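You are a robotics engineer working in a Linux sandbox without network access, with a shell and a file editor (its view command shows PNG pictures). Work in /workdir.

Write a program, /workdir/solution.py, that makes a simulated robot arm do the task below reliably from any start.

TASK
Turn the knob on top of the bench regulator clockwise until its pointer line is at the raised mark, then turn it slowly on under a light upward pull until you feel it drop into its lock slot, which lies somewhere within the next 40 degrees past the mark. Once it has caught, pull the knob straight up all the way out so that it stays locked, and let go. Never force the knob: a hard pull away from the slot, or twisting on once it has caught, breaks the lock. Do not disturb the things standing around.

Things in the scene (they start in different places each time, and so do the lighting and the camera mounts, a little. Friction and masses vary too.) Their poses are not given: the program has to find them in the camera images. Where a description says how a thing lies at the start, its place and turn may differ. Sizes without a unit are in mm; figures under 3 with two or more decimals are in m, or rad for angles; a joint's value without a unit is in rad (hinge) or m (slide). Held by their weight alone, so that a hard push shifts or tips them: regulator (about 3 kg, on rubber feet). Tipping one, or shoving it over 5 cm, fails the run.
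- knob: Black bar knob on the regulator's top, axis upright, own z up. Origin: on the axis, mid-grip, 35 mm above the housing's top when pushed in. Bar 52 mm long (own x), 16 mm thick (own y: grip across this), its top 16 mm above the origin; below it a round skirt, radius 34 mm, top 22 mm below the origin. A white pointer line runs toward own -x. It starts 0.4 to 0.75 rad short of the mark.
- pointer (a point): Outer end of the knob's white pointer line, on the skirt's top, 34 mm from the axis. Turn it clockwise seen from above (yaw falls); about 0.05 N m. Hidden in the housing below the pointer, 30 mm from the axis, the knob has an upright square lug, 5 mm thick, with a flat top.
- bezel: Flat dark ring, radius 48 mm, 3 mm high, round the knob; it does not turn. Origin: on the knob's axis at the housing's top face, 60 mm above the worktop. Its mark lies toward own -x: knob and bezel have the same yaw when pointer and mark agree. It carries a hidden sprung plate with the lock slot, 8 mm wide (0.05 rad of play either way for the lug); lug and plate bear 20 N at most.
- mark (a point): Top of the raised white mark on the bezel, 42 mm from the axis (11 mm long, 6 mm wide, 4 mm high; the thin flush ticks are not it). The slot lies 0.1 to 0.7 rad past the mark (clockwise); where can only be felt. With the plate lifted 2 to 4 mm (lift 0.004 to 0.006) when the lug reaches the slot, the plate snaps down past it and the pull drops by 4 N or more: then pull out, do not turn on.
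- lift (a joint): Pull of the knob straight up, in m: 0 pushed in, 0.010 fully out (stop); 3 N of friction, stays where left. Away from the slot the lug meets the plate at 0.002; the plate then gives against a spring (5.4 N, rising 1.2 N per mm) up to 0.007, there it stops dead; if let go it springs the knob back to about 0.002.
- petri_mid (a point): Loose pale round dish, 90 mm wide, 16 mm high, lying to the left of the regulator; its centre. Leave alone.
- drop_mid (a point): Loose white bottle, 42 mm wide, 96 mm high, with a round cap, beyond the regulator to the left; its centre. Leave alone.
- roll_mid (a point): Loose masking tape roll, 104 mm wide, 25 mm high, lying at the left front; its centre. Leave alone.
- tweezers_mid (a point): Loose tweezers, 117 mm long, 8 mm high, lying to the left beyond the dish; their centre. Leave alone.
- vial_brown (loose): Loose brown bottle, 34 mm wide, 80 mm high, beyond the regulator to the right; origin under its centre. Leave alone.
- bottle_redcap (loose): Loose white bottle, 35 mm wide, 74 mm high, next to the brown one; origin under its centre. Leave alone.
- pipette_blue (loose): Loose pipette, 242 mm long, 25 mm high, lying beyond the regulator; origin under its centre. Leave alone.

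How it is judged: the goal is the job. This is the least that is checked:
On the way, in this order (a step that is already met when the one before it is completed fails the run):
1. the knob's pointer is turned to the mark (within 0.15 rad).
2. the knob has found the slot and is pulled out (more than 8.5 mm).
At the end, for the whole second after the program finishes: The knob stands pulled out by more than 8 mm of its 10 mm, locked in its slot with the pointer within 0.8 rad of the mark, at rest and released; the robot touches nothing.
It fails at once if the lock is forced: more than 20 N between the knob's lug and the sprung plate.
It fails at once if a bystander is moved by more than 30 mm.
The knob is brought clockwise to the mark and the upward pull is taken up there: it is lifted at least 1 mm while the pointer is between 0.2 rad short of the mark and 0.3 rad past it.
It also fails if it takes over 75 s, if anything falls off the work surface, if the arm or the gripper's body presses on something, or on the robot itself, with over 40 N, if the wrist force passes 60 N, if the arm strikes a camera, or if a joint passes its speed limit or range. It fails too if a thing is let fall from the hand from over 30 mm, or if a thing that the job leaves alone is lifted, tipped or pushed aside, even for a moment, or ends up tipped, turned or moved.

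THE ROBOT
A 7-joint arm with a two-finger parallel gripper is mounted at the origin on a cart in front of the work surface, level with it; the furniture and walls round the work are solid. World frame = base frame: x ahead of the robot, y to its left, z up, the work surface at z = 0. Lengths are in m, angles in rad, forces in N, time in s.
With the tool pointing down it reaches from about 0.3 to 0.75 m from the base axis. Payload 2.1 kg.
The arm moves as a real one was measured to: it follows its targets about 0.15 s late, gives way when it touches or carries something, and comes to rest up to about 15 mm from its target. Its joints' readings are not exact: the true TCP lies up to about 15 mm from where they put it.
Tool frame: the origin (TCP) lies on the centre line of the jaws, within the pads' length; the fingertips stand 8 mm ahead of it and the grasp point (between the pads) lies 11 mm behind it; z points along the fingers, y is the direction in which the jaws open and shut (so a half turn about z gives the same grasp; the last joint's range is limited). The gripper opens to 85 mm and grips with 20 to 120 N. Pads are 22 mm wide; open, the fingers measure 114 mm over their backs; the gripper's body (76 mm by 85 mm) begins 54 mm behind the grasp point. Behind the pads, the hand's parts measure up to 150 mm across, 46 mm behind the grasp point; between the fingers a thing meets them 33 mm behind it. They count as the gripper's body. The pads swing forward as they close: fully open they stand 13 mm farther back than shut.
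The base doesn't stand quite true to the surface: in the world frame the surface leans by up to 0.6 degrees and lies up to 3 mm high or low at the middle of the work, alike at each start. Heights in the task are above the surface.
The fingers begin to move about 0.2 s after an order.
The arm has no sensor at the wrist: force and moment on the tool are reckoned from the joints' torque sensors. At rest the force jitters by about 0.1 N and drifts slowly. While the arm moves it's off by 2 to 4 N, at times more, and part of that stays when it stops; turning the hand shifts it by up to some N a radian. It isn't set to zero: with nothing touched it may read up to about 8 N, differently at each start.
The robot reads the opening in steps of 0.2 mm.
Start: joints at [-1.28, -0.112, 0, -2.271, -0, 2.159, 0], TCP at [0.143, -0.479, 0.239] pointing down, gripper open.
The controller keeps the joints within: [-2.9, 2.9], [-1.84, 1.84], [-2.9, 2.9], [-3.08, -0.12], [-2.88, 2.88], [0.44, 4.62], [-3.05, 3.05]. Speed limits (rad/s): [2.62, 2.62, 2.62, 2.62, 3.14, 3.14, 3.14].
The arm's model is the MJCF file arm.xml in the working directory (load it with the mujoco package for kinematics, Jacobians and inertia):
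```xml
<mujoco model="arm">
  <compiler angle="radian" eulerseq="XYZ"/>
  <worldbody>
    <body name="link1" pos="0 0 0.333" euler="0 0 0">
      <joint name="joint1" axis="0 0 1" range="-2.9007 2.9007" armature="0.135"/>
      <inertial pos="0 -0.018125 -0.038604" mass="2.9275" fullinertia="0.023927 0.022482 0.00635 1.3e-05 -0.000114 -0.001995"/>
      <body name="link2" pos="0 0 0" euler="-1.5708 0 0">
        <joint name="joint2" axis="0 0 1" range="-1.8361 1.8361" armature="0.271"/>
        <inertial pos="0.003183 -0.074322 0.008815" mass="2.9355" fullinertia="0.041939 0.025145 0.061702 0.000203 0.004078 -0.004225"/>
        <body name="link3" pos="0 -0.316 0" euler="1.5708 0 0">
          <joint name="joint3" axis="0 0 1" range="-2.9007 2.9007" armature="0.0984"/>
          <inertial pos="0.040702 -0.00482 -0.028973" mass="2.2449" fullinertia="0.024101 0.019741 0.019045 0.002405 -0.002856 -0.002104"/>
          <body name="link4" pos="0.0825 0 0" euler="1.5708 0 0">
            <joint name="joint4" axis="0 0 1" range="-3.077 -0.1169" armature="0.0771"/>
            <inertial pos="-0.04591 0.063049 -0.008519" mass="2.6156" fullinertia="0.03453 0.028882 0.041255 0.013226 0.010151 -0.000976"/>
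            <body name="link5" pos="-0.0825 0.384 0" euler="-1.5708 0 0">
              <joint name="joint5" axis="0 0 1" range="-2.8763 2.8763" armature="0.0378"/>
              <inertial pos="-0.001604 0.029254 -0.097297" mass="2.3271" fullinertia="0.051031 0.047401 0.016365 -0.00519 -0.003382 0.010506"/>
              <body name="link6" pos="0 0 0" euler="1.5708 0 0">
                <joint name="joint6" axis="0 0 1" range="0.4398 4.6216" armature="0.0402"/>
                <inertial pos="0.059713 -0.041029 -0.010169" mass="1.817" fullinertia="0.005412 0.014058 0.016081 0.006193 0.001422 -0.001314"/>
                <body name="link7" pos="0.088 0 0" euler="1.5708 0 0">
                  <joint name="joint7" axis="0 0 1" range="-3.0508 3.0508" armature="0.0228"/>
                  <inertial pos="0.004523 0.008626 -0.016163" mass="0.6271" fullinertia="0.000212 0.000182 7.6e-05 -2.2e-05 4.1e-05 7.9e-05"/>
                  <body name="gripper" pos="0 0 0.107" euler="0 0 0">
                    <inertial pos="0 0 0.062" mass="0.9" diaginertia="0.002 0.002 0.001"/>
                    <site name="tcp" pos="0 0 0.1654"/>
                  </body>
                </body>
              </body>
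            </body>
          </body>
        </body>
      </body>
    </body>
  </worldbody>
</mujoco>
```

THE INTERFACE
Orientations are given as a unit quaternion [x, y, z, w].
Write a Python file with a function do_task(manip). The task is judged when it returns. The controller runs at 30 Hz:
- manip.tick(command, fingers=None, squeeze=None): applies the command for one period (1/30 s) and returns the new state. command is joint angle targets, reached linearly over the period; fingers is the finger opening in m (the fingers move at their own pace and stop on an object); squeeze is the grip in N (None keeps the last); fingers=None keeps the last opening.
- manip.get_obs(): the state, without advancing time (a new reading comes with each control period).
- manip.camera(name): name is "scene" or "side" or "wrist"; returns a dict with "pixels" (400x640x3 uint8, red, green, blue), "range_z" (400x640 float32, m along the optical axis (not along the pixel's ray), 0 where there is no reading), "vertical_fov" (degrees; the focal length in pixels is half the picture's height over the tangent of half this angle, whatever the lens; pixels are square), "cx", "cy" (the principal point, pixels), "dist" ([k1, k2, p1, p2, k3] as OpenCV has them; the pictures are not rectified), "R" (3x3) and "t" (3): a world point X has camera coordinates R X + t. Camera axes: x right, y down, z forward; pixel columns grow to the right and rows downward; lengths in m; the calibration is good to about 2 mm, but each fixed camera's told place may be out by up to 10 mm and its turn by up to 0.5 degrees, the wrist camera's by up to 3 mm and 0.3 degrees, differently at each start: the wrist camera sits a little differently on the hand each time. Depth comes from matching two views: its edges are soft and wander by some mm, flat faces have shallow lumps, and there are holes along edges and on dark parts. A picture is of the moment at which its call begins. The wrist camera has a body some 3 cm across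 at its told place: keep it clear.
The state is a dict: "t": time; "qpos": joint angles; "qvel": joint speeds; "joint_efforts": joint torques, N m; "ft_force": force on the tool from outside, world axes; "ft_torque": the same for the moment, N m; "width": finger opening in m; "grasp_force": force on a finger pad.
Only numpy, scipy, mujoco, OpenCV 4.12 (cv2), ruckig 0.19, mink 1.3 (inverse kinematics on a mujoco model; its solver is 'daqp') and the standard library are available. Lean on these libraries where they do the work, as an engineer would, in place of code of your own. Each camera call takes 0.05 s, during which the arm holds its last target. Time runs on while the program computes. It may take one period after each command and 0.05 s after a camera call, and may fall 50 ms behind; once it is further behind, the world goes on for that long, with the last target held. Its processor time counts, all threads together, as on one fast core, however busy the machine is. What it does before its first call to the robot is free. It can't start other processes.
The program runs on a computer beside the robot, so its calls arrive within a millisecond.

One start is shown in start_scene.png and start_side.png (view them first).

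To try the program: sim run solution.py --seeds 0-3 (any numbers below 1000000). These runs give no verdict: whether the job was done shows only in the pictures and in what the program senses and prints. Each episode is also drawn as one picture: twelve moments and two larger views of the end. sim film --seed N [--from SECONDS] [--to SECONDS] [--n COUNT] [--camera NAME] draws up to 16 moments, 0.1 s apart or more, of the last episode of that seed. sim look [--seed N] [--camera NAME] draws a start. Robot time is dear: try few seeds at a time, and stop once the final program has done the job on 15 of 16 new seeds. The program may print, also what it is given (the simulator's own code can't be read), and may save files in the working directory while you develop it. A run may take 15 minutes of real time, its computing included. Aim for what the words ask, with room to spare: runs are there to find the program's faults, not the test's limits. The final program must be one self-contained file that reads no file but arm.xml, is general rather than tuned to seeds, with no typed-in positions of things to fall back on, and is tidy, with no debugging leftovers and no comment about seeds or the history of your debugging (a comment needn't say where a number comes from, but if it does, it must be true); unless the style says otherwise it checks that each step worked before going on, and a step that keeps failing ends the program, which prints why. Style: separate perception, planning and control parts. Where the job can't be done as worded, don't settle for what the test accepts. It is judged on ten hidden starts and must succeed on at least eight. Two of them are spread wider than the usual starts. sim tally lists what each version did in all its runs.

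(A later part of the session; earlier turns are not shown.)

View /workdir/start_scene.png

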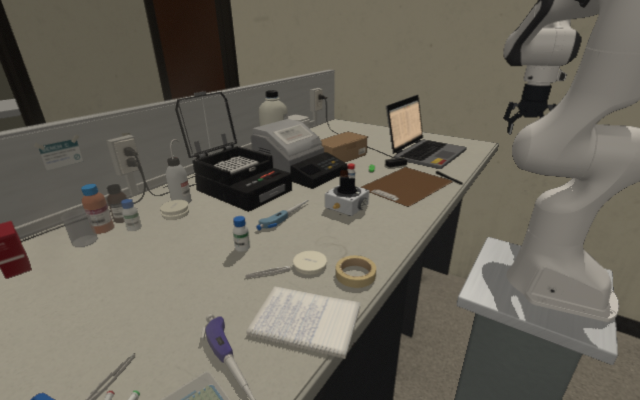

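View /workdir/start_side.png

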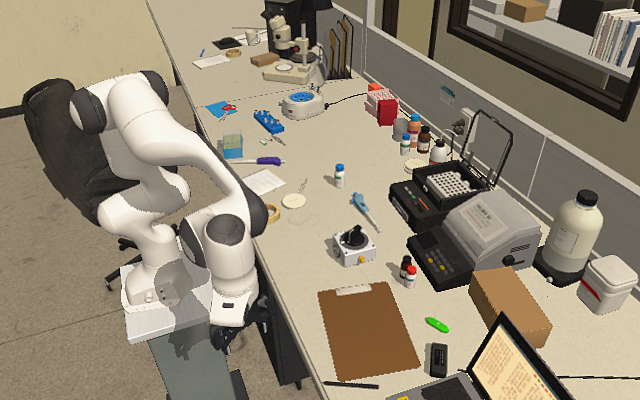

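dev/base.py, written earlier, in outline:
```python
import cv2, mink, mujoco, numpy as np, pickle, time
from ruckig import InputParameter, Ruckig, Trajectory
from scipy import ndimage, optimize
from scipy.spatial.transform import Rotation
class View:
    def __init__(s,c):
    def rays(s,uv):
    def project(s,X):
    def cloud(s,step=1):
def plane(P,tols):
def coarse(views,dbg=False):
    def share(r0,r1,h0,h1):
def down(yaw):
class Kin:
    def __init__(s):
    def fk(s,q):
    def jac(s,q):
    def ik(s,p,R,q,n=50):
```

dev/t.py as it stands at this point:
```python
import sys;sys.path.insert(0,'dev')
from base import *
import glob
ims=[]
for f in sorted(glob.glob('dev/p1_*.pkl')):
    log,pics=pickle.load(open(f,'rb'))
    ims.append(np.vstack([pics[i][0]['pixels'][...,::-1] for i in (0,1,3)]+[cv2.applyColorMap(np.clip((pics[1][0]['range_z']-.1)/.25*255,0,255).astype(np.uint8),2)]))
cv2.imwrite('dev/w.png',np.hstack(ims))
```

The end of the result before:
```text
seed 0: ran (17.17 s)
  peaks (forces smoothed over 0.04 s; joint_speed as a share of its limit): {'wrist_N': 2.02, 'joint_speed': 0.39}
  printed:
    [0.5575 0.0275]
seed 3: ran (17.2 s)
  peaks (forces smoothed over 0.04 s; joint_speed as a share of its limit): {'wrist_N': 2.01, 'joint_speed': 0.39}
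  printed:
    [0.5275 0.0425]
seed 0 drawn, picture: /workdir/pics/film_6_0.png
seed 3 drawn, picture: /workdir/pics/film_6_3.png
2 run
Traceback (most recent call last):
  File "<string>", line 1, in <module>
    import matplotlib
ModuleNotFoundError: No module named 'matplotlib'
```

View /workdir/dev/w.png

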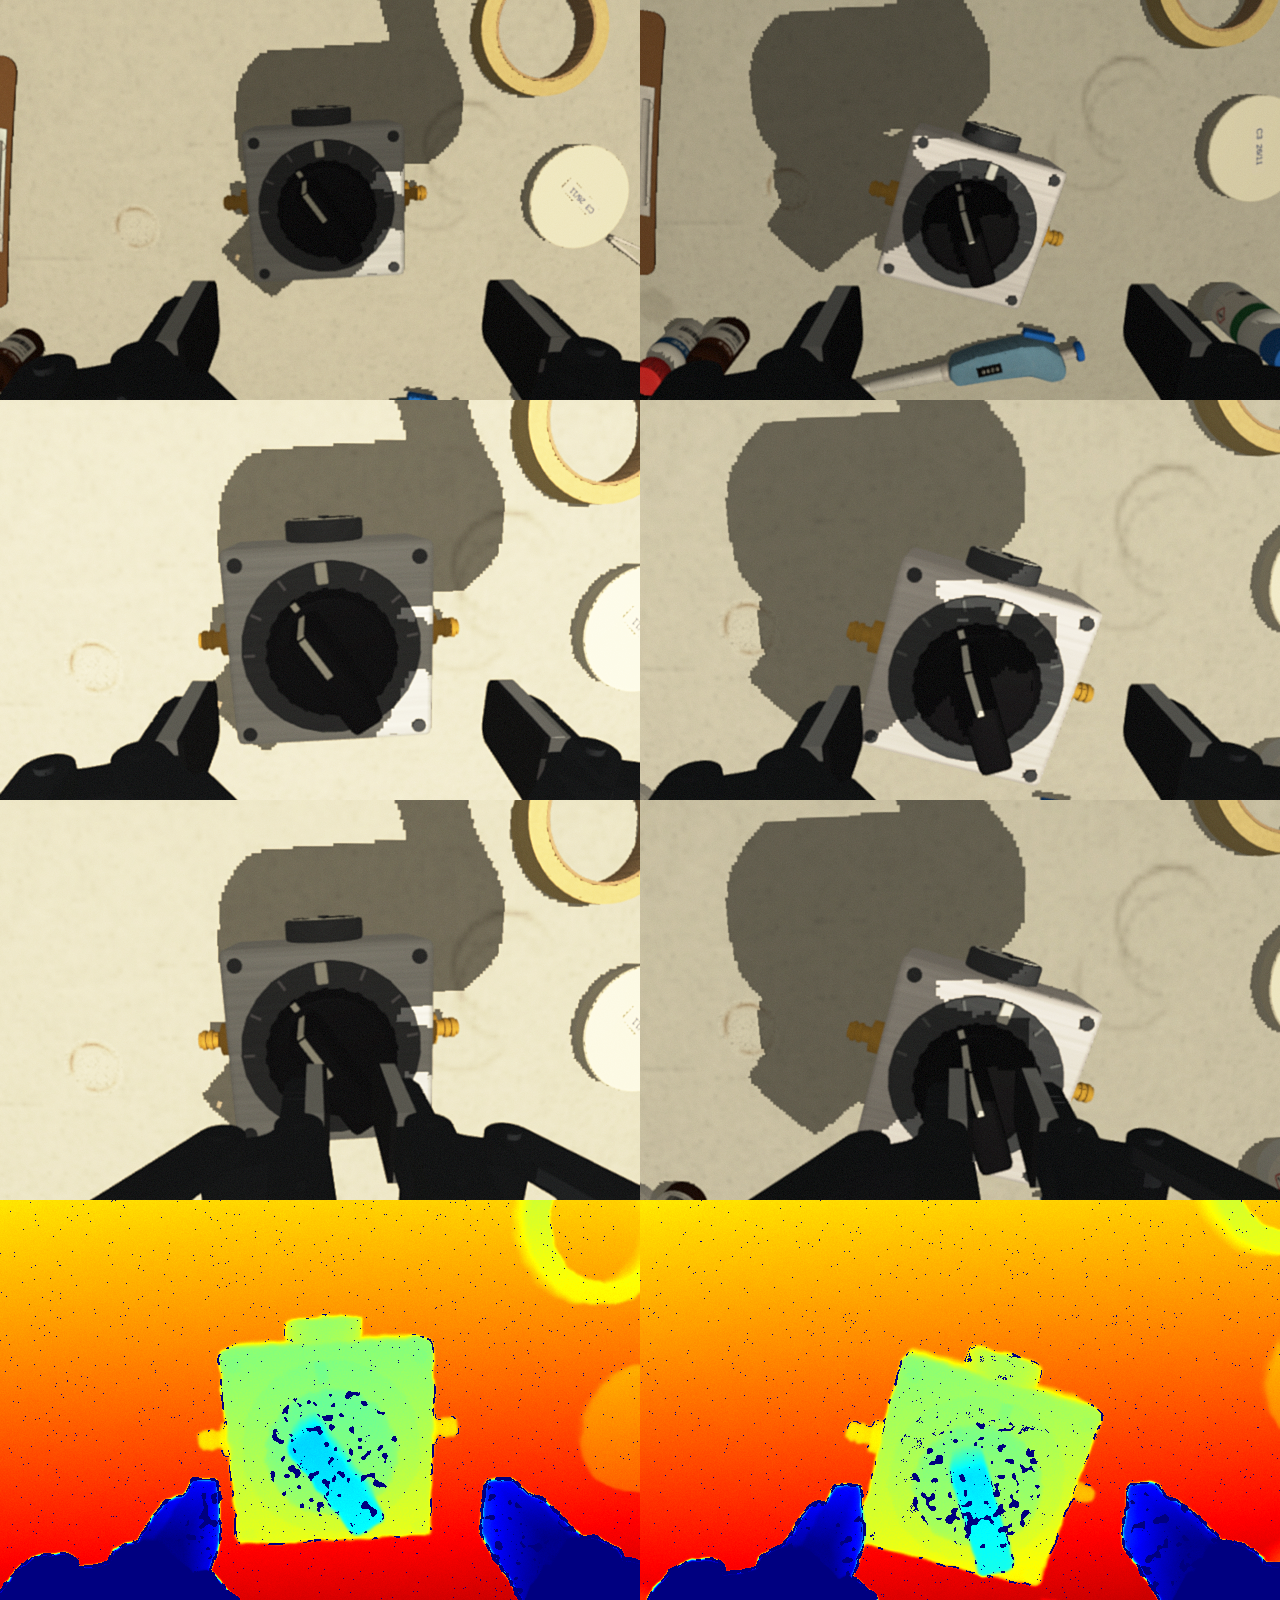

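```bash
cd /workdir; cat > dev/t.py <<'E'
import sys;sys.path.insert(0,'dev')
from base import *
import glob
np.set_printoptions(precision=2,suppress=True,linewidth=220)
k=Kin()
for f in sorted(glob.glob('dev/p1_*.pkl')):
    log,pics=pickle.load(open(f,'rb'))
    for o in log[60::6]:
        p,R=k.fk(o['qpos']); pc,Rc=k.fk(o['cmd'])
        print('%.2f'%o['t'],o['tag'],'z %.2f'%(p[2]*1e3),(p-pc)*1e3,Rotation.from_matrix(R@Rc.T).as_rotvec()*1e3,(o['qpos']-o['cmd'])*1e3,o['ft_force'],o['ft_torque'],'%.1f'%(o['width']*1e3))
E
python dev/t.py
```

```text
2.13  z 237.88 [-2.82  1.05 -2.12] [-0.44 -6.55 -8.5 ] [-24.59  -9.99  27.2  -19.3    0.02  15.81  11.08] [-1.43 -0.27 -0.74] [ 0.07  0.17 -0.07] 85.4
2.33  z 237.98 [-2.71  0.96 -2.02] [-0.08 -6.74 -8.75] [-15.64  -9.98  18.   -19.07   0.    15.81  11.1 ] [-2.19 -0.4   0.05] [ 0.02  0.18 -0.03] 85.4
2.53  z 237.95 [-2.57 -0.43 -2.05] [  0.02  -6.69 -11.42] [-15.39  -9.82  15.08 -18.95   0.01  15.8   11.1 ] [-1.22 -0.72 -0.66] [ 0.01  0.15 -0.03] 85.4
2.73  z 237.95 [-2.6  -0.03 -2.05] [  0.02  -6.69 -10.66] [-14.63  -9.81  15.08 -18.95   0.01  15.82  11.1 ] [-1.61 -0.51 -0.71] [ 0.02  0.18 -0.03] 85.4
2.98 down z 237.94 [-2.61 -0.02 -1.91] [  0.01  -6.67 -10.63] [-14.62  -9.97  15.1  -18.75   0.    15.43  11.09] [-1.55 -0.66 -0.69] [ 0.02  0.17 -0.03] 85.4
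3.18 down z 237.44 [-2.7  -0.03  4.61] [ -0.04  -5.73 -10.65] [-14.63 -16.87  15.09  -9.05   0.02  -2.12  11.1 ] [-1.21 -0.6  -0.15] [ 0.02  0.14 -0.04] 85.4
3.38 down z 230.05 [-4.05 -0.14 15.05] [ -1.04   8.14 -10.68] [-14.65 -24.39  15.07  13.9    0.   -46.49  11.09] [-1.82 -0.03 -0.3 ] [ 0.06  0.18 -0.01] 85.4
3.58 down z 210.18 [-3.93 -0.06 15.18] [ -1.55  19.79 -10.64] [-14.62 -18.72  15.08  24.35   0.01 -62.92  11.09] [-1.34  0.87 -0.12] [0.1  0.1  0.02] 85.4
3.78 down z 188.19 [-3.67  0.02 13.04] [ -1.3   22.6  -10.68] [-14.62 -15.61  15.06  23.41   0.   -61.66  11.1 ] [-0.22 -0.33  0.93] [ 0.02 -0.02 -0.01] 85.4
3.98 down z 169.73 [-3.74  0.09  7.56] [ -0.84  22.19 -10.68] [-14.63  -8.99  15.08  16.25   0.01 -47.43  11.1 ] [-0.7   1.36  0.09] [0.14 0.04 0.05] 85.4
4.18 down z 158.94 [-3.11  0.19 -1.06] [ -0.51  21.73 -10.69] [-14.64   6.26  15.09  10.67   0.02 -26.11  11.09] [-0.56  0.43  0.14] [0.07 0.02 0.01] 85.4
4.38 down z 158.27 [-2.44  0.25 -1.73] [ -0.33  19.97 -10.72] [-14.64   8.11  15.08  10.67   0.02 -22.5   11.1 ] [-1.7   0.07  1.34] [ 0.04  0.08 -0.01] 85.4
4.58 down z 158.28 [-2.39  0.26 -1.72] [ -0.31  19.77 -10.71] [-14.62   8.13  15.08  10.68   0.02 -22.28  11.1 ] [-2.05 -0.02  1.56] [ 0.04  0.08 -0.02] 85.4
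4.78 down z 158.29 [-2.38  0.24 -1.71] [ -0.33  19.73 -10.72] [-14.65   8.11  15.07  10.68  -0.01 -22.27  11.1 ] [-2.06  0.13  1.49] [ 0.05  0.1  -0.01] 85.4
5.03 down z 158.29 [-2.38  0.25 -1.71] [ -0.32  19.73 -10.69] [-14.63   8.1   15.08  10.67   0.01 -22.26  11.08] [-2.1   0.28  1.41] [ 0.06  0.1  -0.  ] 85.4
5.23 down z 158.29 [-2.37  0.25 -1.71] [ -0.31  19.69 -10.71] [-14.63   8.12  15.08  10.66   0.01 -22.2   11.1 ] [-2.06  0.49  1.15] [ 0.08  0.11 -0.  ] 68.5
5.43 down z 158.28 [-2.38  0.26 -1.72] [ -0.32  19.71 -10.69] [-14.61   8.12  15.07  10.66   0.01 -22.21  11.09] [-2.03  0.41  1.13] [0.07 0.1  0.  ] 40.4
5.63 down z 158.29 [-2.37  0.25 -1.71] [ -0.31  19.68 -10.71] [-14.62   8.12  15.06  10.68   0.02 -22.21  11.09] [-1.77  0.37  1.09] [0.07 0.09 0.01] 39.9
5.83 down z 158.30 [-2.36  0.26 -1.7 ] [ -0.31  19.67 -10.7 ] [-14.63   8.11  15.08  10.68   0.01 -22.2   11.1 ] [-1.56  0.39  1.18] [0.07 0.08 0.01] 39.9
6.08 down z 158.29 [-2.36  0.25 -1.71] [ -0.32  19.68 -10.71] [-14.63   8.11  15.07  10.67   0.01 -22.2   11.1 ] [-1.68  0.59  1.06] [0.09 0.08 0.01] 39.9
6.28 down z 158.29 [-2.36  0.25 -1.71] [ -0.31  19.67 -10.72] [-14.64   8.11  15.07  10.67   0.01 -22.19  11.1 ] [-1.49  0.44  1.27] [0.07 0.06 0.  ] 21.7
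6.48 down z 158.29 [-2.36  0.26 -1.71] [ -0.3   19.68 -10.71] [-14.63   8.12  15.07  10.67   0.02 -22.2   11.1 ] [-1.55  0.59  1.42] [0.08 0.06 0.01] 16.1
6.68 down z 158.30 [-2.36  0.25 -1.7 ] [ -0.31  19.66 -10.72] [-14.64   8.11  15.07  10.68   0.01 -22.19  11.1 ] [-1.55  0.7   1.59] [0.09 0.05 0.01] 16.1
6.93 up z 158.29 [-2.36  0.26 -2.09] [ -0.31  19.68 -10.72] [-14.62   8.76  15.07  10.37   0.02 -21.25  11.1 ] [-1.53  0.74  1.65] [0.08 0.06 0.02] 16.1
7.13 up z 158.29 [-2.36  0.25 -2.89] [ -0.31  19.67 -10.72] [-14.63  10.09  15.06   9.72   0.01 -19.27  11.09] [-1.61  0.61  1.57] [0.07 0.05 0.02] 16.1
7.33 up z 158.29 [-2.36  0.25 -3.7 ] [ -0.32  19.67 -10.71] [-14.63  11.42  15.07   9.08  -0.   -17.29  11.09] [-1.64  0.62  1.59] [0.08 0.06 0.01] 16.1
7.53 up z 158.29 [-2.37  0.24 -4.5 ] [ -0.32  19.69 -10.72] [-14.65  12.73  15.07   8.41   0.01 -15.33  11.09] [-1.62  0.62  1.53] [0.08 0.06 0.01] 16.1
7.73 up z 158.29 [-2.37  0.25 -5.3 ] [ -0.31  19.68 -10.7 ] [-14.63  14.06  15.07   7.77   0.01 -13.36  11.09] [-1.55  0.53  1.63] [0.07 0.06 0.01] 16.1
7.93 up z 158.68 [-2.24  0.26 -5.71] [ -0.26  18.96 -10.7 ] [-14.63  14.63  15.07   7.11   0.01 -11.41  11.08] [-1.17  0.49  1.6 ] [0.07 0.03 0.01] 16.1
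8.13 up z 159.57 [-1.95  0.28 -5.62] [ -0.13  17.26 -10.71] [-14.63  14.24  15.07   6.44   0.03  -9.42  11.09] [-1.69 -0.05  1.21] [ 0.04  0.08 -0.01] 16.1
8.33 up z 160.34 [-1.69  0.3  -5.64] [ -0.04  15.81 -10.72] [-14.64  14.08  15.09   5.78   0.01  -7.46  11.11] [-1.08 -0.29  0.38] [ 0.02  0.08 -0.02] 16.1
8.53 up z 161.04 [-1.46  0.31 -5.75] [  0.05  14.48 -10.69] [-14.63  14.06  15.08   5.11   0.    -5.48  11.1 ] [-1.43 -0.06 -0.31] [ 0.05  0.14 -0.01] 16.1
8.73 up z 161.79 [-1.22  0.32 -5.8 ] [  0.16  13.07 -10.72] [-14.64  13.93  15.07   4.42   0.01  -3.5   11.1 ] [-1.3   1.04 -0.44] [0.12 0.12 0.03] 16.1
8.93 up z 162.54 [-0.97  0.34 -5.85] [  0.26  11.64 -10.7 ] [-14.63  13.81  15.07   3.75   0.01  -1.52  11.09] [-1.18  1.33 -0.5 ] [0.14 0.12 0.04] 16.1
9.13 up z 163.28 [-0.74  0.36 -5.91] [  0.36  10.25 -10.68] [-14.64  13.69  15.09   3.04   0.01   0.46  11.08] [-0.96  1.15 -0.35] [0.13 0.1  0.04] 16.1
9.33 up z 164.02 [-0.51  0.39 -5.97] [  0.46   8.85 -10.67] [-14.62  13.57  15.09   2.34   0.01   2.44  11.09] [-1.83  1.32 -0.45] [0.14 0.17 0.04] 16.1
9.53 up z 164.75 [-0.27  0.39 -6.04] [  0.56   7.46 -10.71] [-14.64  13.47  15.08   1.65   0.01   4.42  11.1 ] [-1.54  1.07  0.11] [0.12 0.13 0.03] 16.1
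9.73 up z 165.49 [-0.04  0.41 -6.09] [  0.66   6.07 -10.71] [-14.63  13.33  15.08   0.93   0.01   6.4   11.11] [-1.22  0.86  0.12] [0.11 0.1  0.03] 16.1
9.93 up z 166.23 [ 0.2   0.42 -5.77] [  0.76   4.67 -10.71] [-14.64  12.6   15.07   0.59   0.01   7.42  11.1 ] [-1.41  0.8   0.53] [0.11 0.1  0.03] 16.1
10.13 up z 166.56 [ 0.3   0.43 -5.44] [  0.79   4.06 -10.7 ] [-14.63  11.95  15.08   0.56   0.     7.41  11.11] [-1.2   1.23  0.48] [0.12 0.09 0.04] 16.1
10.33 up z 166.57 [ 0.31  0.42 -5.43] [  0.81   4.05 -10.72] [-14.64  11.97  15.07   0.59   0.02   7.41  11.1 ] [-1.1   1.17  0.35] [0.12 0.09 0.03] 16.1
10.53 up z 166.57 [ 0.3   0.44 -5.43] [  0.81   4.05 -10.68] [-14.63  11.96  15.09   0.57   0.02   7.41  11.09] [-1.27  1.25  0.36] [0.12 0.1  0.03] 16.1
10.73 up z 166.57 [ 0.31  0.44 -5.43] [  0.81   4.05 -10.69] [-14.64  11.97  15.1    0.59   0.02   7.41  11.09] [-1.23  1.17  0.25] [0.13 0.1  0.04] 16.1
10.98 yaw z 166.56 [ 0.3   0.43 -5.44] [  0.8    4.06 -10.59] [-14.63  11.96  15.07   0.57   0.01   7.4   10.99] [-1.23  1.26  0.38] [0.12 0.1  0.03] 16.1
11.18 yaw z 166.57 [ 0.3   0.42 -5.43] [0.82 4.05 2.88] [-14.64  11.96  15.06   0.58  -0.     7.4   -2.5 ] [-1.17  1.31  0.39] [0.13 0.1  0.04] 16.1
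11.38 yaw z 166.56 [ 0.31  0.27 -5.44] [ 0.84  4.05 18.62] [-14.63  11.97  14.78   0.56   0.02   7.43 -18.52] [-1.26  1.3   0.28] [0.13 0.1  0.03] 16.1
11.58 yaw z 166.57 [ 0.36 -0.26 -5.43] [ 0.8   4.02 32.32] [-14.64  11.96  13.8    0.58   0.01   7.41 -33.2 ] [-1.75  1.36 -0.2 ] [0.14 0.15 0.04] 16.1
11.78 yaw z 166.57 [ 0.37 -0.32 -5.43] [ 0.79  4.01 35.91] [-14.63  11.95  13.68   0.58   0.     7.41 -36.9 ] [-2.01  0.89 -0.37] [0.11 0.17 0.02] 16.1
11.98 yaw z 166.56 [ 0.36 -0.32 -5.44] [ 0.79  4.03 36.41] [-14.63  11.97  13.69   0.58  -0.     7.42 -37.38] [-0.82  1.16 -0.93] [0.13 0.12 0.04] 16.1
12.18 yaw z 166.56 [ 0.36 -0.32 -5.44] [ 0.79  4.04 36.47] [-14.62  11.96  13.68   0.56   0.01   7.41 -37.45] [-0.61  1.2  -0.82] [0.13 0.1  0.03] 16.1
12.38 yaw z 166.56 [ 0.36 -0.32 -5.44] [ 0.79  4.03 36.47] [-14.63  11.97  13.68   0.58   0.01   7.41 -37.46] [-0.63  0.47 -0.13] [0.08 0.07 0.02] 16.1
12.58 yaw z 166.57 [ 0.36 -0.31 -5.43] [ 0.8   4.02 36.49] [-14.63  11.95  13.69   0.58   0.02   7.4  -37.47] [-0.39  1.53 -1.19] [0.17 0.09 0.06] 16.1
12.78 yaw z 166.56 [ 0.36 -0.33 -5.44] [ 0.79  4.02 36.47] [-14.63  11.96  13.68   0.57   0.01   7.41 -37.47] [-1.66  0.8  -0.69] [0.11 0.16 0.01] 16.1
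12.98 yaw z 166.57 [ 0.37 -0.32 -5.43] [ 0.8   4.   36.45] [-14.63  11.95  13.69   0.57   0.01   7.42 -37.44] [-0.91  0.91 -1.61] [0.13 0.15 0.03] 16.1
13.18 yaw z 166.56 [ 0.36 -0.32 -5.44] [ 0.81  4.03 36.44] [-14.63  11.96  13.68   0.57   0.03   7.41 -37.44] [-1.34  1.05 -1.12] [0.14 0.16 0.02] 16.1
13.38 yaw z 166.56 [ 0.36 -0.32 -5.44] [ 0.81  4.03 36.42] [-14.63  11.96  13.68   0.57   0.03   7.4  -37.43] [-0.27  0.96 -1.75] [0.14 0.1  0.04] 16.1
13.58 yaw z 166.56 [ 0.36 -0.32 -5.44] [ 0.79  4.03 36.44] [-14.63  11.97  13.68   0.58   0.01   7.41 -37.43] [-0.26  1.48 -1.83] [0.17 0.1  0.04] 16.1
13.78 yaw z 166.57 [ 0.36 -0.31 -5.43] [ 0.8   4.02 36.43] [-14.62  11.96  13.69   0.58   0.01   7.41 -37.41] [-0.95  1.15 -0.31] [0.13 0.09 0.03] 16.1
13.98 yaw z 166.56 [ 0.36 -0.33 -5.44] [ 0.8   4.03 36.42] [-14.64  11.96  13.67   0.57   0.02   7.41 -37.43] [-0.5   1.54 -0.26] [0.16 0.05 0.04] 16.1
14.18 yaw z 166.55 [ 0.35 -0.31 -5.45] [ 0.8   4.06 36.43] [-14.63  11.97  13.69   0.56   0.02   7.41 -37.41] [-0.8   2.3   0.02] [0.21 0.06 0.07] 16.1
14.38 yaw z 166.56 [ 0.36 -0.33 -5.44] [ 0.79  4.03 36.42] [-14.63  11.96  13.67   0.57   0.01   7.41 -37.42] [-0.11  1.12 -0.61] [0.14 0.05 0.04] 16.1
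14.58 yaw z 166.56 [ 0.36 -0.33 -5.44] [ 0.79  4.02 36.39] [-14.64  11.96  13.67   0.57   0.     7.41 -37.4 ] [-1.69  1.46 -0.53] [0.15 0.14 0.02] 16.1
14.78 yaw z 166.56 [ 0.36 -0.32 -5.44] [ 0.8   4.03 34.53] [-14.63  11.97  13.68   0.58   0.02   7.41 -35.53] [-2.29  1.29 -1.33] [0.16 0.21 0.01] 16.1
14.98 yaw z 166.57 [ 0.37 -0.32 -5.43] [ 0.77  4.01 23.71] [-14.62  11.96  13.69   0.58   0.01   7.43 -24.69] [-2.08  1.14 -0.95] [0.14 0.18 0.01] 16.1
15.18 yaw z 166.57 [ 0.36 -0.33 -5.43] [ 0.77  4.03 21.7 ] [-14.64  11.95  13.68   0.58   0.01   7.4  -22.71] [-2.04  0.79 -1.08] [ 0.12  0.19 -0.01] 16.1
15.38 yaw z 166.56 [ 0.36 -0.33 -5.44] [ 0.76  4.04 21.44] [-14.63  11.96  13.68   0.56   0.     7.41 -22.44] [-2.02  0.75 -0.93] [ 0.12  0.17 -0.01] 16.1
15.58 yaw z 166.56 [ 0.36 -0.33 -5.44] [ 0.77  4.03 21.37] [-14.64  11.96  13.67   0.58   0.02   7.41 -22.39] [-2.04  0.83 -0.98] [ 0.12  0.18 -0.01] 16.1
15.78 yaw z 166.56 [ 0.36 -0.33 -5.44] [ 0.77  4.03 21.38] [-14.64  11.96  13.67   0.58   0.02   7.41 -22.4 ] [-1.83  0.76 -0.94] [ 0.12  0.17 -0.01] 16.1
2.13  z 237.28 [-0.09  3.35 -2.72] [  2.36 -20.19  -9.03] [-19.59 -10.83  25.43 -26.08   0.01  35.53  14.82] [-7.78  0.36 -7.7 ] [-0.37  1.49  0.36] 85.4
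2.33  z 237.44 [ 0.34  0.85 -2.56] [  1.94 -20.64 -13.46] [-14.97 -10.43  16.35 -25.25   0.01  35.54  14.81] [-8.07 -0.55 -6.67] [-0.37  1.53  0.38] 85.4
2.53  z 237.44 [ 0.37  0.19 -2.56] [  1.86 -20.63 -14.65] [-14.49 -10.43  14.69 -25.24   0.01  35.51  14.82] [-8.18 -0.92 -7.2 ] [-0.45  1.54  0.36] 85.4
2.73  z 237.44 [ 0.36  0.45 -2.56] [  1.85 -20.63 -14.17] [-14.03 -10.43  14.7  -25.25  -0.01  35.52  14.82] [-7.53 -0.93 -7.31] [-0.47  1.43  0.35] 85.4
2.98 down z 237.44 [ 0.36  0.45 -2.06] [  1.86 -20.63 -14.19] [-14.03 -10.94  14.7  -24.54   0.01  34.3   14.82] [-7.39 -0.92 -7.19] [-0.46  1.42  0.33] 85.4
3.18 down z 236.48 [0.2  0.43 5.98] [  1.78 -18.9  -14.19] [-14.04 -18.75  14.7  -12.29   0.    12.51  14.82] [-7.14 -1.74 -6.57] [-0.57  1.35  0.31] 85.4
3.38 down z 226.81 [-1.59  0.37 15.15] [  1.04  -1.58 -14.19] [-14.03 -23.3   14.69  11.2    0.   -32.87  14.82] [-7.04 -1.39 -3.95] [-0.4   1.29  0.32] 85.4
3.58 down z 206.22 [-3.7   0.34 14.56] [  0.32  19.59 -14.21] [-14.03 -16.47  14.71  23.78   0.01 -59.8   14.82] [-7.62 -0.57 -5.07] [-0.28  1.36  0.36] 85.4
3.78 down z 184.81 [-3.51  0.41 12.64] [  0.61  22.54 -14.25] [-14.03 -13.65  14.7   23.34   0.02 -59.48  14.81] [-7.26 -1.61 -4.9 ] [-0.45  1.27  0.34] 85.4
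3.98 down z 166.80 [-3.59  0.47  5.63] [  0.98  22.32 -14.31] [-14.03  -4.76  14.69  15.46   0.01 -42.46  14.81] [-8.27 -0.3  -4.73] [-0.2   1.45  0.39] 85.4
4.18 down z 158.29 [-2.79  0.53 -1.71] [  1.24  21.42 -14.35] [-14.04   7.99  14.68  11.4   -0.   -24.74  14.81] [-7.24  0.08 -5.45] [-0.16  1.27  0.34] 85.4
4.38 down z 158.19 [-2.32  0.57 -1.81] [  1.35  19.82 -14.33] [-14.03   8.46  14.7   11.38   0.01 -22.65  14.81] [-7.13 -0.45 -5.81] [-0.29  1.27  0.33] 85.4
4.58 down z 158.20 [-2.27  0.58 -1.8 ] [  1.35  19.67 -14.34] [-14.03   8.47  14.7   11.39   0.   -22.5   14.82] [-6.99 -0.3  -5.62] [-0.28  1.24  0.34] 85.4
4.78 down z 158.21 [-2.27  0.57 -1.79] [  1.36  19.65 -14.34] [-14.03   8.46  14.7   11.39   0.01 -22.49  14.81] [-7.22 -0.32 -5.65] [-0.28  1.27  0.34] 85.4
5.03 down z 158.21 [-2.27  0.57 -1.79] [  1.35  19.66 -14.34] [-14.04   8.47  14.69  11.4    0.01 -22.5   14.81] [-7.25 -0.35 -5.66] [-0.27  1.28  0.35] 85.4
5.23 down z 158.22 [-2.25  0.57 -1.78] [  1.35  19.59 -14.34] [-14.03   8.46  14.7   11.4    0.   -22.44  14.82] [-7.38 -0.55 -5.41] [-0.3   1.3   0.34] 64.0
5.43 down z 158.21 [-2.25  0.57 -1.79] [  1.36  19.6  -14.35] [-14.03   8.46  14.68  11.39   0.01 -22.44  14.81] [-7.38 -0.44 -5.59] [-0.3   1.3   0.34] 40.1
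5.63 down z 158.21 [-2.26  0.57 -1.79] [  1.35  19.62 -14.36] [-14.04   8.45  14.69  11.37   0.01 -22.44  14.82] [-7.38 -0.52 -5.56] [-0.31  1.31  0.34] 39.9
5.83 down z 158.21 [-2.24  0.57 -1.79] [  1.36  19.58 -14.35] [-14.04   8.47  14.69  11.4    0.02 -22.43  14.81] [-7.37 -0.49 -5.64] [-0.3   1.3   0.35] 39.9
6.08 down z 158.20 [-2.26  0.58 -1.8 ] [  1.36  19.62 -14.33] [-14.03   8.48  14.7   11.38   0.01 -22.44  14.81] [-7.33 -0.43 -5.69] [-0.31  1.3   0.35] 39.9
6.28 down z 158.22 [-2.25  0.57 -1.79] [  1.35  19.6  -14.33] [-14.04   8.46  14.7   11.4   -0.   -22.45  14.81] [-7.31 -0.51 -5.83] [-0.31  1.28  0.34] 17.1
6.48 down z 158.21 [-2.25  0.58 -1.79] [  1.36  19.6  -14.35] [-14.04   8.47  14.7   11.4    0.01 -22.44  14.82] [-7.21 -0.43 -5.61] [-0.3   1.27  0.33] 16.1
6.68 down z 158.22 [-2.25  0.58 -1.78] [  1.36  19.59 -14.33] [-14.02   8.45  14.7   11.39   0.01 -22.44  14.81] [-7.14 -0.45 -5.69] [-0.29  1.27  0.34] 16.1
6.93 up z 158.21 [-2.26  0.57 -2.31] [  1.35  19.6  -14.36] [-14.03   9.27  14.68  10.98  -0.   -21.22  14.83] [-7.23 -0.36 -5.58] [-0.28  1.28  0.34] 16.1
7.13 up z 158.21 [-2.25  0.58 -3.11] [  1.37  19.61 -14.34] [-14.02  10.52  14.69  10.36   0.02 -19.35  14.81] [-7.31 -0.35 -5.69] [-0.28  1.28  0.34] 16.1
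7.33 up z 158.22 [-2.25  0.58 -3.9 ] [  1.37  19.6  -14.35] [-14.03  11.76  14.69   9.72   0.03 -17.47  14.81] [-7.23 -0.33 -5.75] [-0.29  1.27  0.34] 16.1
7.53 up z 158.22 [-2.23  0.57 -4.7 ] [  1.36  19.53 -14.35] [-14.04  13.    14.7    9.09   0.01 -15.53  14.82] [-7.04 -0.34 -5.67] [-0.29  1.24  0.33] 16.1
7.73 up z 158.23 [-2.22  0.58 -5.49] [  1.37  19.47 -14.35] [-14.02  14.22  14.68   8.43   0.01 -13.59  14.81] [-6.89 -0.18 -5.82] [-0.26  1.23  0.33] 16.1
7.93 up z 158.74 [-2.06  0.58 -5.78] [  1.4   18.55 -14.35] [-14.03  14.54  14.69   7.78   0.   -11.7   14.82] [-6.26 -0.17 -5.98] [-0.27  1.12  0.3 ] 16.1
8.13 up z 159.65 [-1.78  0.59 -5.67] [  1.47  16.93 -14.34] [-14.04  14.13  14.7    7.13   0.01  -9.83  14.81] [-6.31 -0.14 -5.53] [-0.22  1.13  0.3 ] 16.1
8.33 up z 160.39 [-1.54  0.59 -5.73] [  1.52  15.59 -14.35] [-14.03  14.02  14.69   6.48   0.    -7.95  14.82] [-7.05 -0.99 -4.4 ] [-0.31  1.25  0.33] 16.1
8.53 up z 161.11 [-1.33  0.61 -5.82] [  1.58  14.32 -14.31] [-14.03  13.95  14.7    5.8    0.    -6.07  14.8 ] [-6.83 -0.58 -4.8 ] [-0.29  1.21  0.31] 16.1
8.73 up z 161.87 [-1.09  0.61 -5.86] [  1.64  12.93 -14.35] [-14.04  13.81  14.69   5.13   0.    -4.15  14.82] [-7.   -0.85 -4.94] [-0.33  1.26  0.33] 16.1
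8.93 up z 162.61 [-0.86  0.61 -5.91] [  1.68  11.61 -14.34] [-14.04  13.69  14.68   4.47  -0.01  -2.29  14.8 ] [-7.4  -0.79 -5.02] [-0.33  1.29  0.35] 16.1
9.13 up z 163.34 [-0.64  0.63 -5.98] [  1.76  10.29 -14.35] [-14.04  13.56  14.7    3.77   0.01  -0.4   14.83] [-8.18 -1.51 -5.09] [-0.46  1.46  0.39] 16.1
9.33 up z 164.11 [-0.4   0.64 -6.01] [  1.81   8.92 -14.34] [-14.03  13.41  14.69   3.1    0.     1.49  14.83] [-7.75 -1.31 -4.34] [-0.39  1.37  0.36] 16.1
9.53 up z 164.84 [-0.18  0.65 -6.08] [  1.87   7.6  -14.32] [-14.04  13.29  14.7    2.4    0.01   3.39  14.81] [-7.21 -1.79 -5.38] [-0.5   1.31  0.32] 16.1
9.73 up z 165.59 [ 0.04  0.66 -6.13] [  1.92   6.27 -14.32] [-14.04  13.13  14.71   1.72  -0.     5.25  14.82] [-7.63 -2.61 -5.23] [-0.65  1.37  0.34] 16.1
9.93 up z 166.32 [ 0.26  0.66 -5.68] [  1.98   4.95 -14.34] [-14.03  12.24  14.69   1.47   0.     5.92  14.82] [-7.81 -2.96 -4.04] [-0.65  1.38  0.34] 16.1
10.13 up z 166.54 [ 0.33  0.67 -5.46] [  2.     4.56 -14.34] [-14.03  11.85  14.7    1.48   0.01   5.93  14.83] [-7.85 -3.08 -4.18] [-0.66  1.42  0.35] 16.1
10.33 up z 166.55 [ 0.33  0.67 -5.45] [  2.01   4.56 -14.33] [-14.03  11.85  14.69   1.48   0.02   5.92  14.81] [-7.83 -3.12 -4.18] [-0.69  1.39  0.35] 16.1
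10.53 up z 166.53 [ 0.32  0.67 -5.47] [  1.99   4.59 -14.32] [-14.03  11.87  14.69   1.46   0.01   5.92  14.82] [-7.89 -3.04 -4.19] [-0.68  1.41  0.36] 16.1
10.73 up z 166.53 [ 0.32  0.67 -5.47] [  2.     4.58 -14.32] [-14.03  11.87  14.7    1.46   0.02   5.93  14.81] [-7.89 -3.09 -4.2 ] [-0.67  1.4   0.35] 16.1
10.98 yaw z 166.54 [ 0.33  0.66 -5.46] [  2.01   4.58 -13.36] [-14.04  11.86  14.69   1.47   0.02   5.92  13.83] [-7.78 -3.   -4.11] [-0.67  1.4   0.35] 16.1
11.18 yaw z 166.54 [ 0.32  0.68 -5.46] [2.04 4.56 1.98] [-14.02  11.86  14.7    1.47   0.01   5.91  -1.47] [-7.87 -3.06 -4.17] [-0.67  1.41  0.35] 16.1
11.38 yaw z 166.54 [ 0.33  0.49 -5.46] [ 2.02  4.55 17.65] [-14.03  11.85  14.39   1.47   0.01   5.91 -17.46] [-8.32 -2.78 -4.14] [-0.62  1.48  0.37] 16.1
11.58 yaw z 166.53 [ 0.36 -0.04 -5.47] [ 1.92  4.53 31.84] [-14.03  11.88  13.46   1.48   0.01   5.92 -32.56] [-7.69 -2.25 -4.74] [-0.56  1.39  0.34] 16.1
11.78 yaw z 166.54 [ 0.37 -0.12 -5.46] [ 1.91  4.51 35.88] [-14.03  11.87  13.34   1.48   0.02   5.92 -36.74] [-6.96 -2.05 -4.77] [-0.52  1.28  0.32] 16.1
11.98 yaw z 166.53 [ 0.36 -0.12 -5.47] [ 1.91  4.52 36.46] [-14.04  11.87  13.33   1.47   0.01   5.92 -37.32] [-6.16 -1.81 -5.49] [-0.53  1.14  0.27] 16.1
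12.18 yaw z 166.53 [ 0.37 -0.12 -5.47] [ 1.91  4.51 36.53] [-14.02  11.87  13.32   1.47   0.01   5.94 -37.39] [-6.35 -1.36 -6.25] [-0.49  1.18  0.29] 16.1
12.38 yaw z 166.53 [ 0.36 -0.13 -5.47] [ 1.91  4.54 36.52] [-14.05  11.86  13.34   1.46   0.01   5.92 -37.39] [-7.71 -0.45 -4.81] [-0.27  1.4   0.36] 16.1
12.58 yaw z 166.53 [ 0.36 -0.13 -5.47] [ 1.91  4.54 36.52] [-14.05  11.87  13.34   1.46   0.01   5.91 -37.38] [-6.12  0.17 -5.34] [-0.16  1.13  0.28] 16.1
12.78 yaw z 166.54 [ 0.36 -0.12 -5.46] [ 1.93  4.52 36.51] [-14.03  11.87  13.33   1.48   0.03   5.91 -37.38] [-5.75  0.89 -5.28] [-0.04  1.06  0.27] 16.1
12.98 yaw z 166.53 [ 0.36 -0.12 -5.47] [ 1.91  4.54 36.51] [-14.02  11.87  13.32   1.47   0.01   5.9  -37.37] [-5.63 -0.45 -5.11] [-0.28  1.04  0.25] 16.1
13.18 yaw z 166.54 [ 0.37 -0.13 -5.46] [ 1.91  4.51 36.49] [-14.04  11.86  13.32   1.48   0.01   5.92 -37.36] [-5.78  0.01 -4.62] [-0.17  1.07  0.26] 16.1
13.38 yaw z 166.53 [ 0.36 -0.12 -5.47] [ 1.91  4.53 36.5 ] [-14.04  11.87  13.33   1.47   0.     5.91 -37.36] [-7.04 -0.73 -5.17] [-0.31  1.3   0.31] 16.1
13.58 yaw z 166.53 [ 0.36 -0.13 -5.47] [ 1.91  4.53 36.47] [-14.04  11.86  13.33   1.47   0.01   5.91 -37.35] [-7.49 -0.1  -4.99] [-0.2   1.37  0.34] 16.1
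13.78 yaw z 166.54 [ 0.37 -0.11 -5.46] [ 1.92  4.51 36.52] [-14.03  11.86  13.34   1.48   0.02   5.92 -37.37] [-6.45 -0.11 -5.55] [-0.23  1.21  0.28] 16.1
13.98 yaw z 166.54 [ 0.37 -0.12 -5.46] [ 1.92  4.49 36.51] [-14.02  11.85  13.32   1.48   0.02   5.93 -37.37] [-7.75  0.81 -4.67] [-0.01  1.43  0.36] 16.1
14.18 yaw z 166.53 [ 0.36 -0.13 -5.47] [ 1.91  4.53 36.48] [-14.04  11.86  13.33   1.46   0.01   5.92 -37.35] [-7.23  0.79 -4.67] [-0.01  1.34  0.34] 16.1
14.38 yaw z 166.53 [ 0.36 -0.12 -5.47] [ 1.92  4.53 36.47] [-14.03  11.86  13.33   1.46   0.02   5.92 -37.33] [-7.4   0.56 -4.9 ] [-0.07  1.37  0.33] 16.1
14.58 yaw z 166.54 [ 0.37 -0.13 -5.47] [ 1.91  4.51 36.49] [-14.04  11.86  13.33   1.47   0.     5.93 -37.35] [-7.17  0.06 -5.49] [-0.18  1.35  0.31] 16.1
14.78 yaw z 166.54 [ 0.36 -0.12 -5.46] [ 1.9   4.53 32.21] [-14.02  11.86  13.31   1.47   0.01   5.91 -33.08] [-6.58  0.57 -6.05] [-0.1   1.26  0.29] 16.1
14.98 yaw z 166.54 [ 0.37 -0.13 -5.46] [ 1.87  4.51 23.11] [-14.04  11.85  13.32   1.47   0.     5.93 -23.99] [-6.37  0.33 -5.92] [-0.15  1.21  0.28] 16.1
15.18 yaw z 166.53 [ 0.36 -0.11 -5.47] [ 1.88  4.54 21.69] [-14.02  11.87  13.34   1.48   0.02   5.91 -22.54] [-6.61  0.19 -5.59] [-0.16  1.24  0.28] 16.1
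15.38 yaw z 166.53 [ 0.36 -0.11 -5.47] [ 1.88  4.54 21.5 ] [-14.03  11.87  13.34   1.47   0.02   5.92 -22.36] [-6.61  0.02 -5.62] [-0.18  1.24  0.28] 16.1
15.58 yaw z 166.53 [ 0.36 -0.12 -5.47] [ 1.88  4.54 21.45] [-14.04  11.87  13.33   1.47   0.01   5.93 -22.31] [-6.53 -0.   -5.64] [-0.19  1.25  0.29] 16.1
15.78 yaw z 166.54 [ 0.36 -0.13 -5.46] [ 1.88  4.53 21.43] [-14.03  11.85  13.32   1.47   0.01   5.91 -22.31] [-6.41  0.03 -5.68] [-0.18  1.23  0.28] 16.1
```

```bash
cd /workdir; cat > solution.py <<'E'
"""Turn the regulator's knob to its mark, feel for the lock slot, pull the knob out and let go.

Perception finds the regulator with the fixed cameras and reads its dial with the wrist camera.
Planning turns poses into joint targets. Control closes slow loops round the soft, sticky arm.
The task steps at the end of the file each check their result and raise TaskError if it is bad.
"""
from collections import deque
from dataclasses import dataclass

import cv2
import mink
import mujoco
import numpy as np
from ruckig import InputParameter, Ruckig, Synchronization, Trajectory
from scipy import ndimage, optimize
from scipy.spatial.transform import Rotation

DT = 1 / 30
REACH = (0.30, 0.80)

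# The regulator. Heights other than the housing's are above the housing's top, knob pushed in.
HOUSING_HEIGHT = 0.060
BEZEL_RADIUS = 0.048
BEZEL_TOP = 0.003
MARK_RADIUS = 0.042
MARK_TOP = 0.007
SKIRT_TOP = 0.013
BAR_TOP = 0.051
BAR_THICKNESS = 0.016
LAST_SLOT = 0.7             # rad past the mark

# Heights of the TCP above the housing's top.
SURVEY_HEIGHT = 0.18
HOVER_HEIGHT = 0.10
GRIP_HEIGHT = 0.031         # leaves the fingertips 10 mm clear of the skirt

OPEN_WIDTH = 0.085
APPROACH_WIDTH = 0.045
SQUEEZE = 60.0

TURN_SPEED = 0.3
SEARCH_SPEED = 0.07
SEARCH_LIFT = 0.005
LOCKED_LIFT = 0.0088
PULL_LIMIT = 17.0
TWIST_LIMIT = 0.4           # N m; the lug breaks at 0.6


class TaskError(Exception):
    """A step failed and the job cannot go on."""


def wrap(angle):
    return (angle + np.pi) % (2 * np.pi) - np.pi


# ---------------------------------------------------------------- perception

class View:
    """One colour and depth picture with its calibration."""

    def __init__(self, shot):
        self.grey = cv2.cvtColor(shot["pixels"], cv2.COLOR_RGB2GRAY).astype(np.float32)
        self.depth = shot["range_z"]
        self.R, self.t = np.asarray(shot["R"], float), np.asarray(shot["t"], float)
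        self.eye = -self.R.T @ self.t
        self.dist = np.asarray(shot["dist"], float)
        focal = len(self.grey) / 2 / np.tan(np.radians(shot["vertical_fov"]) / 2)
        self.K = np.array([[focal, 0, shot["cx"]], [0, focal, shot["cy"]], [0, 0, 1]])

    def cloud(self, step=1):
        """World points of every step-th pixel that has a depth."""
        v, u = (step * i for i in np.nonzero(self.depth[::step, ::step] > 0))
        xy = cv2.undistortPoints(np.c_[u, v].astype(float)[:, None], self.K, self.dist)[:, 0]
        return self.eye + (np.c_[xy, np.ones(len(xy))] * self.depth[v, u, None]) @ self.R

    def brightness(self, points):
        """Grey values at which world points (..., 3) appear."""
        uv = cv2.projectPoints(points.reshape(-1, 3), cv2.Rodrigues(self.R)[0], self.t,
                               self.K, self.dist)[0][:, 0]
        grey = ndimage.map_coordinates(self.grey, uv.T[::-1], order=1, mode="nearest")
        return grey.reshape(points.shape[:-1])


@dataclass
class Dial:
    """The regulator's top as the wrist camera saw it. Yaws are those of the own x axes."""
    origin: np.ndarray      # on the knob's axis, at the housing's top
    axes: np.ndarray        # the world's axes, leaned so that z is the knob's axis
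    knob_yaw: float = 0.0
    bezel_yaw: float = 0.0
    lift: float = 0.0

    def point(self, angle, along, across, height):
        """World points along and across the ray that leaves the axis at this angle."""
        c, s = np.cos(angle), np.sin(angle)
        local = np.broadcast_arrays(along * c - across * s, along * s + across * c, height)
        return self.origin + np.stack(local, -1) @ self.axes.T


def fit_worktop(points):
    """A point on the worktop and its upward normal."""
    low = points[np.abs(points[:, 2]) < 0.04]
    if len(low) < 500:
        raise TaskError("the worktop is not in view")
    design = np.c_[low[:, :2], np.ones(len(low))]
    plane = np.array([0, 0, np.median(low[:, 2])])
    for tolerance in (0.02, 0.01, 0.005, 0.003):
        near = np.abs(design @ plane - low[:, 2]) < tolerance
        plane = np.linalg.lstsq(design[near], low[near, 2], rcond=None)[0]
    normal = np.array([-plane[0], -plane[1], 1])
    return np.array([0, 0, plane[2]]), normal / np.linalg.norm(normal)


def find_regulators(views, count=3):
    """Likely (x, y) of the knob, best first: a peak on a 60 mm block with bare worktop round it."""
    cell, corner, shape = 0.005, np.array([0.15, -0.65]), (160, 260)
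    heights = np.full(shape, -1, np.float32)
    for view in views:
        points = view.cloud()
        index = np.floor((points[:, :2] - corner) / cell).astype(int)
        inside = np.all((index >= 0) & (index < shape), 1) & (np.abs(points[:, 2] - 0.08) < 0.12)
        base, normal = fit_worktop(points[inside][::10])
        np.maximum.at(heights, tuple(index[inside].T), (points[inside] - base) @ normal)
    radius = np.hypot(*np.mgrid[-24:25, -24:25]) * cell

    def share(radii, band):
        ring = ((radius >= radii[0]) & (radius < radii[1])).astype(np.float32)
        hits = cv2.filter2D(((heights > band[0]) & (heights < band[1])).astype(np.float32), -1, ring)
        return hits / (cv2.filter2D((heights > -1).astype(np.float32), -1, ring) + 0.1 * ring.sum())

    score = (share((0, 0.02), (0.075, 0.125)) * share((0.03, 0.05), (0.04, 0.09))
             * share((0.085, 0.115), (-0.02, 0.03)))
    places = corner + (np.moveaxis(np.indices(shape), 0, -1) + 0.5) * cell
    distance = np.linalg.norm(places, axis=-1)
    score[(distance < REACH[0]) | (distance > REACH[1])] = 0
    found = []
    while len(found) < count and score.max() > 0.1:
        found.append(places[np.unravel_index(score.argmax(), shape)])
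        score[np.linalg.norm(places - found[-1], axis=-1) < 0.07] = 0
    return found


def fit_bezel(view, dial):
    """Move the dial's origin to the centre of the bezel's dark-to-light outer edge."""
    angles = np.linspace(0, 2 * np.pi, 120, endpoint=False)
    directions = np.c_[np.cos(angles), np.sin(angles)]
    for band in (0.009, 0.005, 0.0025):
        radii = BEZEL_RADIUS + np.linspace(-band, band, 61)
        grey = view.brightness(dial.point(angles[:, None], radii, 0, BEZEL_TOP))
        rise = ndimage.gaussian_filter1d(grey, 0.0004 / (radii[1] - radii[0]), axis=1, order=1)
        edge = directions * radii[rise.argmax(1), None]
        fit = optimize.least_squares(lambda c: np.linalg.norm(edge - c[:2], axis=1) - c[2],
                                     [0, 0, BEZEL_RADIUS], loss="cauchy", f_scale=band / 10)
        dial.origin = dial.origin + dial.axes[:, :2] @ fit.x[:2]
    if np.mean(np.abs(fit.fun) < 0.0007) < 0.5 or abs(fit.x[2] - BEZEL_RADIUS) > 0.002:
        raise TaskError("no bezel ring seen round the knob")
    return fit


def stripe_contrast(view, dial, angles, along, height, half_width, flank):
    """For each angle, how much brighter a radial stripe is than both its flanks (a log ratio)."""
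    across = np.array([-half_width, 0, half_width, -flank, flank])
    grey = view.brightness(dial.point(angles[:, None, None], along[:, None], across, height))
    level = np.log(grey + 15)
    return (level[..., :3].min(-1) - level[..., 3:].max(-1)).mean(1)


def stripe_angle(angles, contrast, what):
    """The middle of the highest peak of a contrast curve."""
    if contrast.max() < 0.25:
        raise TaskError(f"the {what} is not to be seen")
    peaks, _ = ndimage.label(contrast > contrast.max() / 2)
    peak = peaks == peaks[contrast.argmax()]
    return np.average(angles[peak], weights=contrast[peak])


def read_dial(view, guess):
    """Measure the knob's axis, its turn and lift and the mark's direction, near (x, y) = guess."""
    points = view.cloud(2)
    base, normal = fit_worktop(points)
    height = (points - base) @ normal
    near = np.linalg.norm(points[:, :2] - guess, axis=1) < 0.06
    bar = near & (np.abs(height - HOUSING_HEIGHT - BAR_TOP - 0.004) < 0.014)
    if bar.sum() < 60:
        raise TaskError("no knob bar in view")
    centre = points[bar].mean(0)
    dial = Dial(centre - ((centre - base) @ normal - HOUSING_HEIGHT) * normal,
                Rotation.align_vectors([normal], [[0, 0, 1]])[0].as_matrix())

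    local = (points - dial.origin) @ dial.axes
    radius = np.hypot(local[:, 0], local[:, 1])
    housing = (radius > BEZEL_RADIUS + 0.002) & (radius < 0.062) & (np.abs(local[:, 2]) < 0.008)
    if housing.sum() < 60:
        raise TaskError("no housing round the knob")
    dial.origin = dial.origin + np.median(local[housing, 2]) * normal
    dial.fit = fit_bezel(view, dial)

    local = (points - dial.origin) @ dial.axes
    bar &= np.hypot(local[:, 0], local[:, 1]) < 0.02
    if bar.sum() < 30:
        raise TaskError("no knob bar on the bezel's axis")
    bar_top = np.percentile(local[bar, 2], 65)
    dial.lift = bar_top - BAR_TOP

    angles = np.arange(0, 2 * np.pi, 0.02)
    on_bar = stripe_contrast(view, dial, angles, np.linspace(0.008, 0.022, 8), bar_top, 0, 0.004)
    angles = angles[on_bar.argmax()] + np.arange(-0.3, 0.3, 0.005)
    on_skirt = stripe_contrast(view, dial, angles, np.linspace(0.029, 0.032, 4),
                               SKIRT_TOP + dial.lift, 0, 0.004)
    pointer = stripe_angle(angles, on_skirt, "pointer line")
    dial.dbg = [angles.mean() - pointer, on_skirt.max()]

    angles = pointer + np.arange(-1.3, 1.0, 0.005)
    on_bezel = stripe_contrast(view, dial, angles, MARK_RADIUS + np.linspace(-0.002, 0.003, 5),
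                               MARK_TOP, 0.0015, 0.0055)
    mark = stripe_angle(angles, on_bezel, "mark")
    dial.dbg += [on_bezel.max(), on_bezel[abs(angles-mark)>.15].max()]
    dial.knob_yaw = wrap(pointer - np.pi)
    dial.bezel_yaw = dial.knob_yaw + mark - pointer
    return dial
E
cat > dev/t.py <<'E'
import sys;sys.path.insert(0,'.')
from solution import *
import glob,pickle,time
np.set_printoptions(precision=3,suppress=True,linewidth=220)
for f in sorted(glob.glob('dev/s_*.pkl')):
    d=pickle.load(open(f,'rb')); print(find_regulators([View(d['scene']),View(d['side'])]))
for f,g in zip(sorted(glob.glob('dev/p1_*.pkl')),([.5275,.0425],[.5575,.0275])):
    log,pics=pickle.load(open(f,'rb'))
    for c,o in pics:
        t=time.time()
        try:
            d=read_dial(View(c),np.array(g)); print(d.origin*1e3,d.axes[:,2],'%.3f %.3f lift %.1f r %.2f in %.2f'%(d.knob_yaw,d.bezel_yaw,d.lift*1e3,d.fit.x[2]*1e3,np.mean(abs(d.fit.fun)<7e-4)),np.array(d.dbg),time.time()-t)
        except TaskError as e: print(e)
    print(np.array([o['joint_efforts'][6] for o in log[200::4]]))
E
python dev/t.py
```

```text
[array([0.527, 0.042])]
[array([0.568, 0.042])]
[array([0.557, 0.027])]
[array([0.637, 0.213])]
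[540.942  38.24   68.231] [-0.028  0.015  0.999] 0.618 0.119 lift 0.2 r 47.66 in 0.97 [-0.023  1.336  0.974  0.026] 0.08551764488220215
[539.761  39.044  67.788] [-0.028  0.014  0.999] 0.619 0.121 lift 0.3 r 47.66 in 0.94 [-0.023  1.329  0.997  0.019] 0.07587862014770508
[539.812  39.062  67.724] [-0.028  0.014  0.999] 0.617 0.122 lift 0.4 r 47.71 in 0.83 [-0.001  1.297  0.994  0.025] 0.0738227367401123
[539.741  39.071  67.694] [-0.028  0.014  0.999] 0.619 0.122 lift 0.5 r 47.66 in 0.79 [-0.043  1.314  0.982  0.017] 0.0722358226776123
[539.877  39.034  67.775] [-0.028  0.014  0.999] 0.620 0.121 lift 0.5 r 47.68 in 0.82 [-0.004  1.264  1.002  0.026] 0.07272815704345703
[539.764  39.02   67.822] [-0.028  0.015  1.   ] 0.618 0.120 lift 0.4 r 47.67 in 0.86 [-0.042  1.294  0.995  0.02 ] 0.07140636444091797
[-0.33  -0.288 -0.194 -0.307 -0.271 -0.283 -0.297 -0.243 -0.362 -0.325 -0.405 -0.336 -0.193 -0.264 -0.332 -0.268 -0.405 -0.341 -0.297 -0.227 -0.296 -0.306 -0.34  -0.204 -0.287 -0.278 -0.244 -0.352 -0.268 -0.386 -0.333
 -0.029  0.167  0.465  0.51   0.511  0.459  0.535  0.457  0.392  0.391  0.542  0.488  0.501  0.457  0.58   0.519  0.472  0.572  0.585  0.501  0.422  0.56   0.475  0.521  0.482  0.65   0.496  0.449  0.462  0.557  0.432
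  0.473  0.486  0.496  0.541  0.464]
[589.552  26.127  68.664] [-0.028  0.018  0.999] 0.259 -0.367 lift 0.4 r 47.69 in 0.99 [0.017 1.333 1.041 0.024] 0.07421398162841797
[588.407  27.032  68.097] [-0.028  0.017  0.999] 0.261 -0.361 lift 0.4 r 47.67 in 0.95 [0.035 1.387 0.983 0.001] 0.0728151798248291
[588.419  27.009  68.097] [-0.028  0.017  0.999] 0.260 -0.359 lift 0.4 r 47.67 in 0.73 [0.036 1.399 0.799 0.014] 0.07159137725830078
[588.385  27.019  68.069] [-0.028  0.017  0.999] 0.261 -0.365 lift 0.5 r 47.66 in 0.76 [-0.065  1.417  0.815  0.129] 0.07113027572631836
[588.429  26.983  68.228] [-0.028  0.017  0.999] 0.261 -0.368 lift 0.4 r 47.62 in 0.74 [-0.065  1.457  0.989  0.002] 0.07558870315551758
[588.517  26.53   68.149] [-0.027  0.018  0.999] 0.261 -0.364 lift 0.5 r 47.65 in 0.81 [0.015 1.408 0.984 0.005] 0.07701444625854492
[-0.02  -0.133 -0.077 -0.054 -0.166 -0.061 -0.09  -0.012 -0.2   -0.087 -0.114 -0.153 -0.04  -0.104 -0.043 -0.096 -0.03  -0.092 -0.007 -0.12  -0.063 -0.078 -0.071 -0.052 -0.077 -0.068 -0.091 -0.106 -0.123 -0.086 -0.015
  0.252  0.441  0.694  0.867  0.759  0.835  0.742  0.8    0.728  0.845  0.765  0.778  0.707  0.756  0.714  0.787  0.768  0.808  0.795  0.799  0.807  0.84   0.842  0.84   0.838  0.769  0.845  0.78   0.736  0.821  0.753
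  0.684  0.726  0.811  0.765]
```

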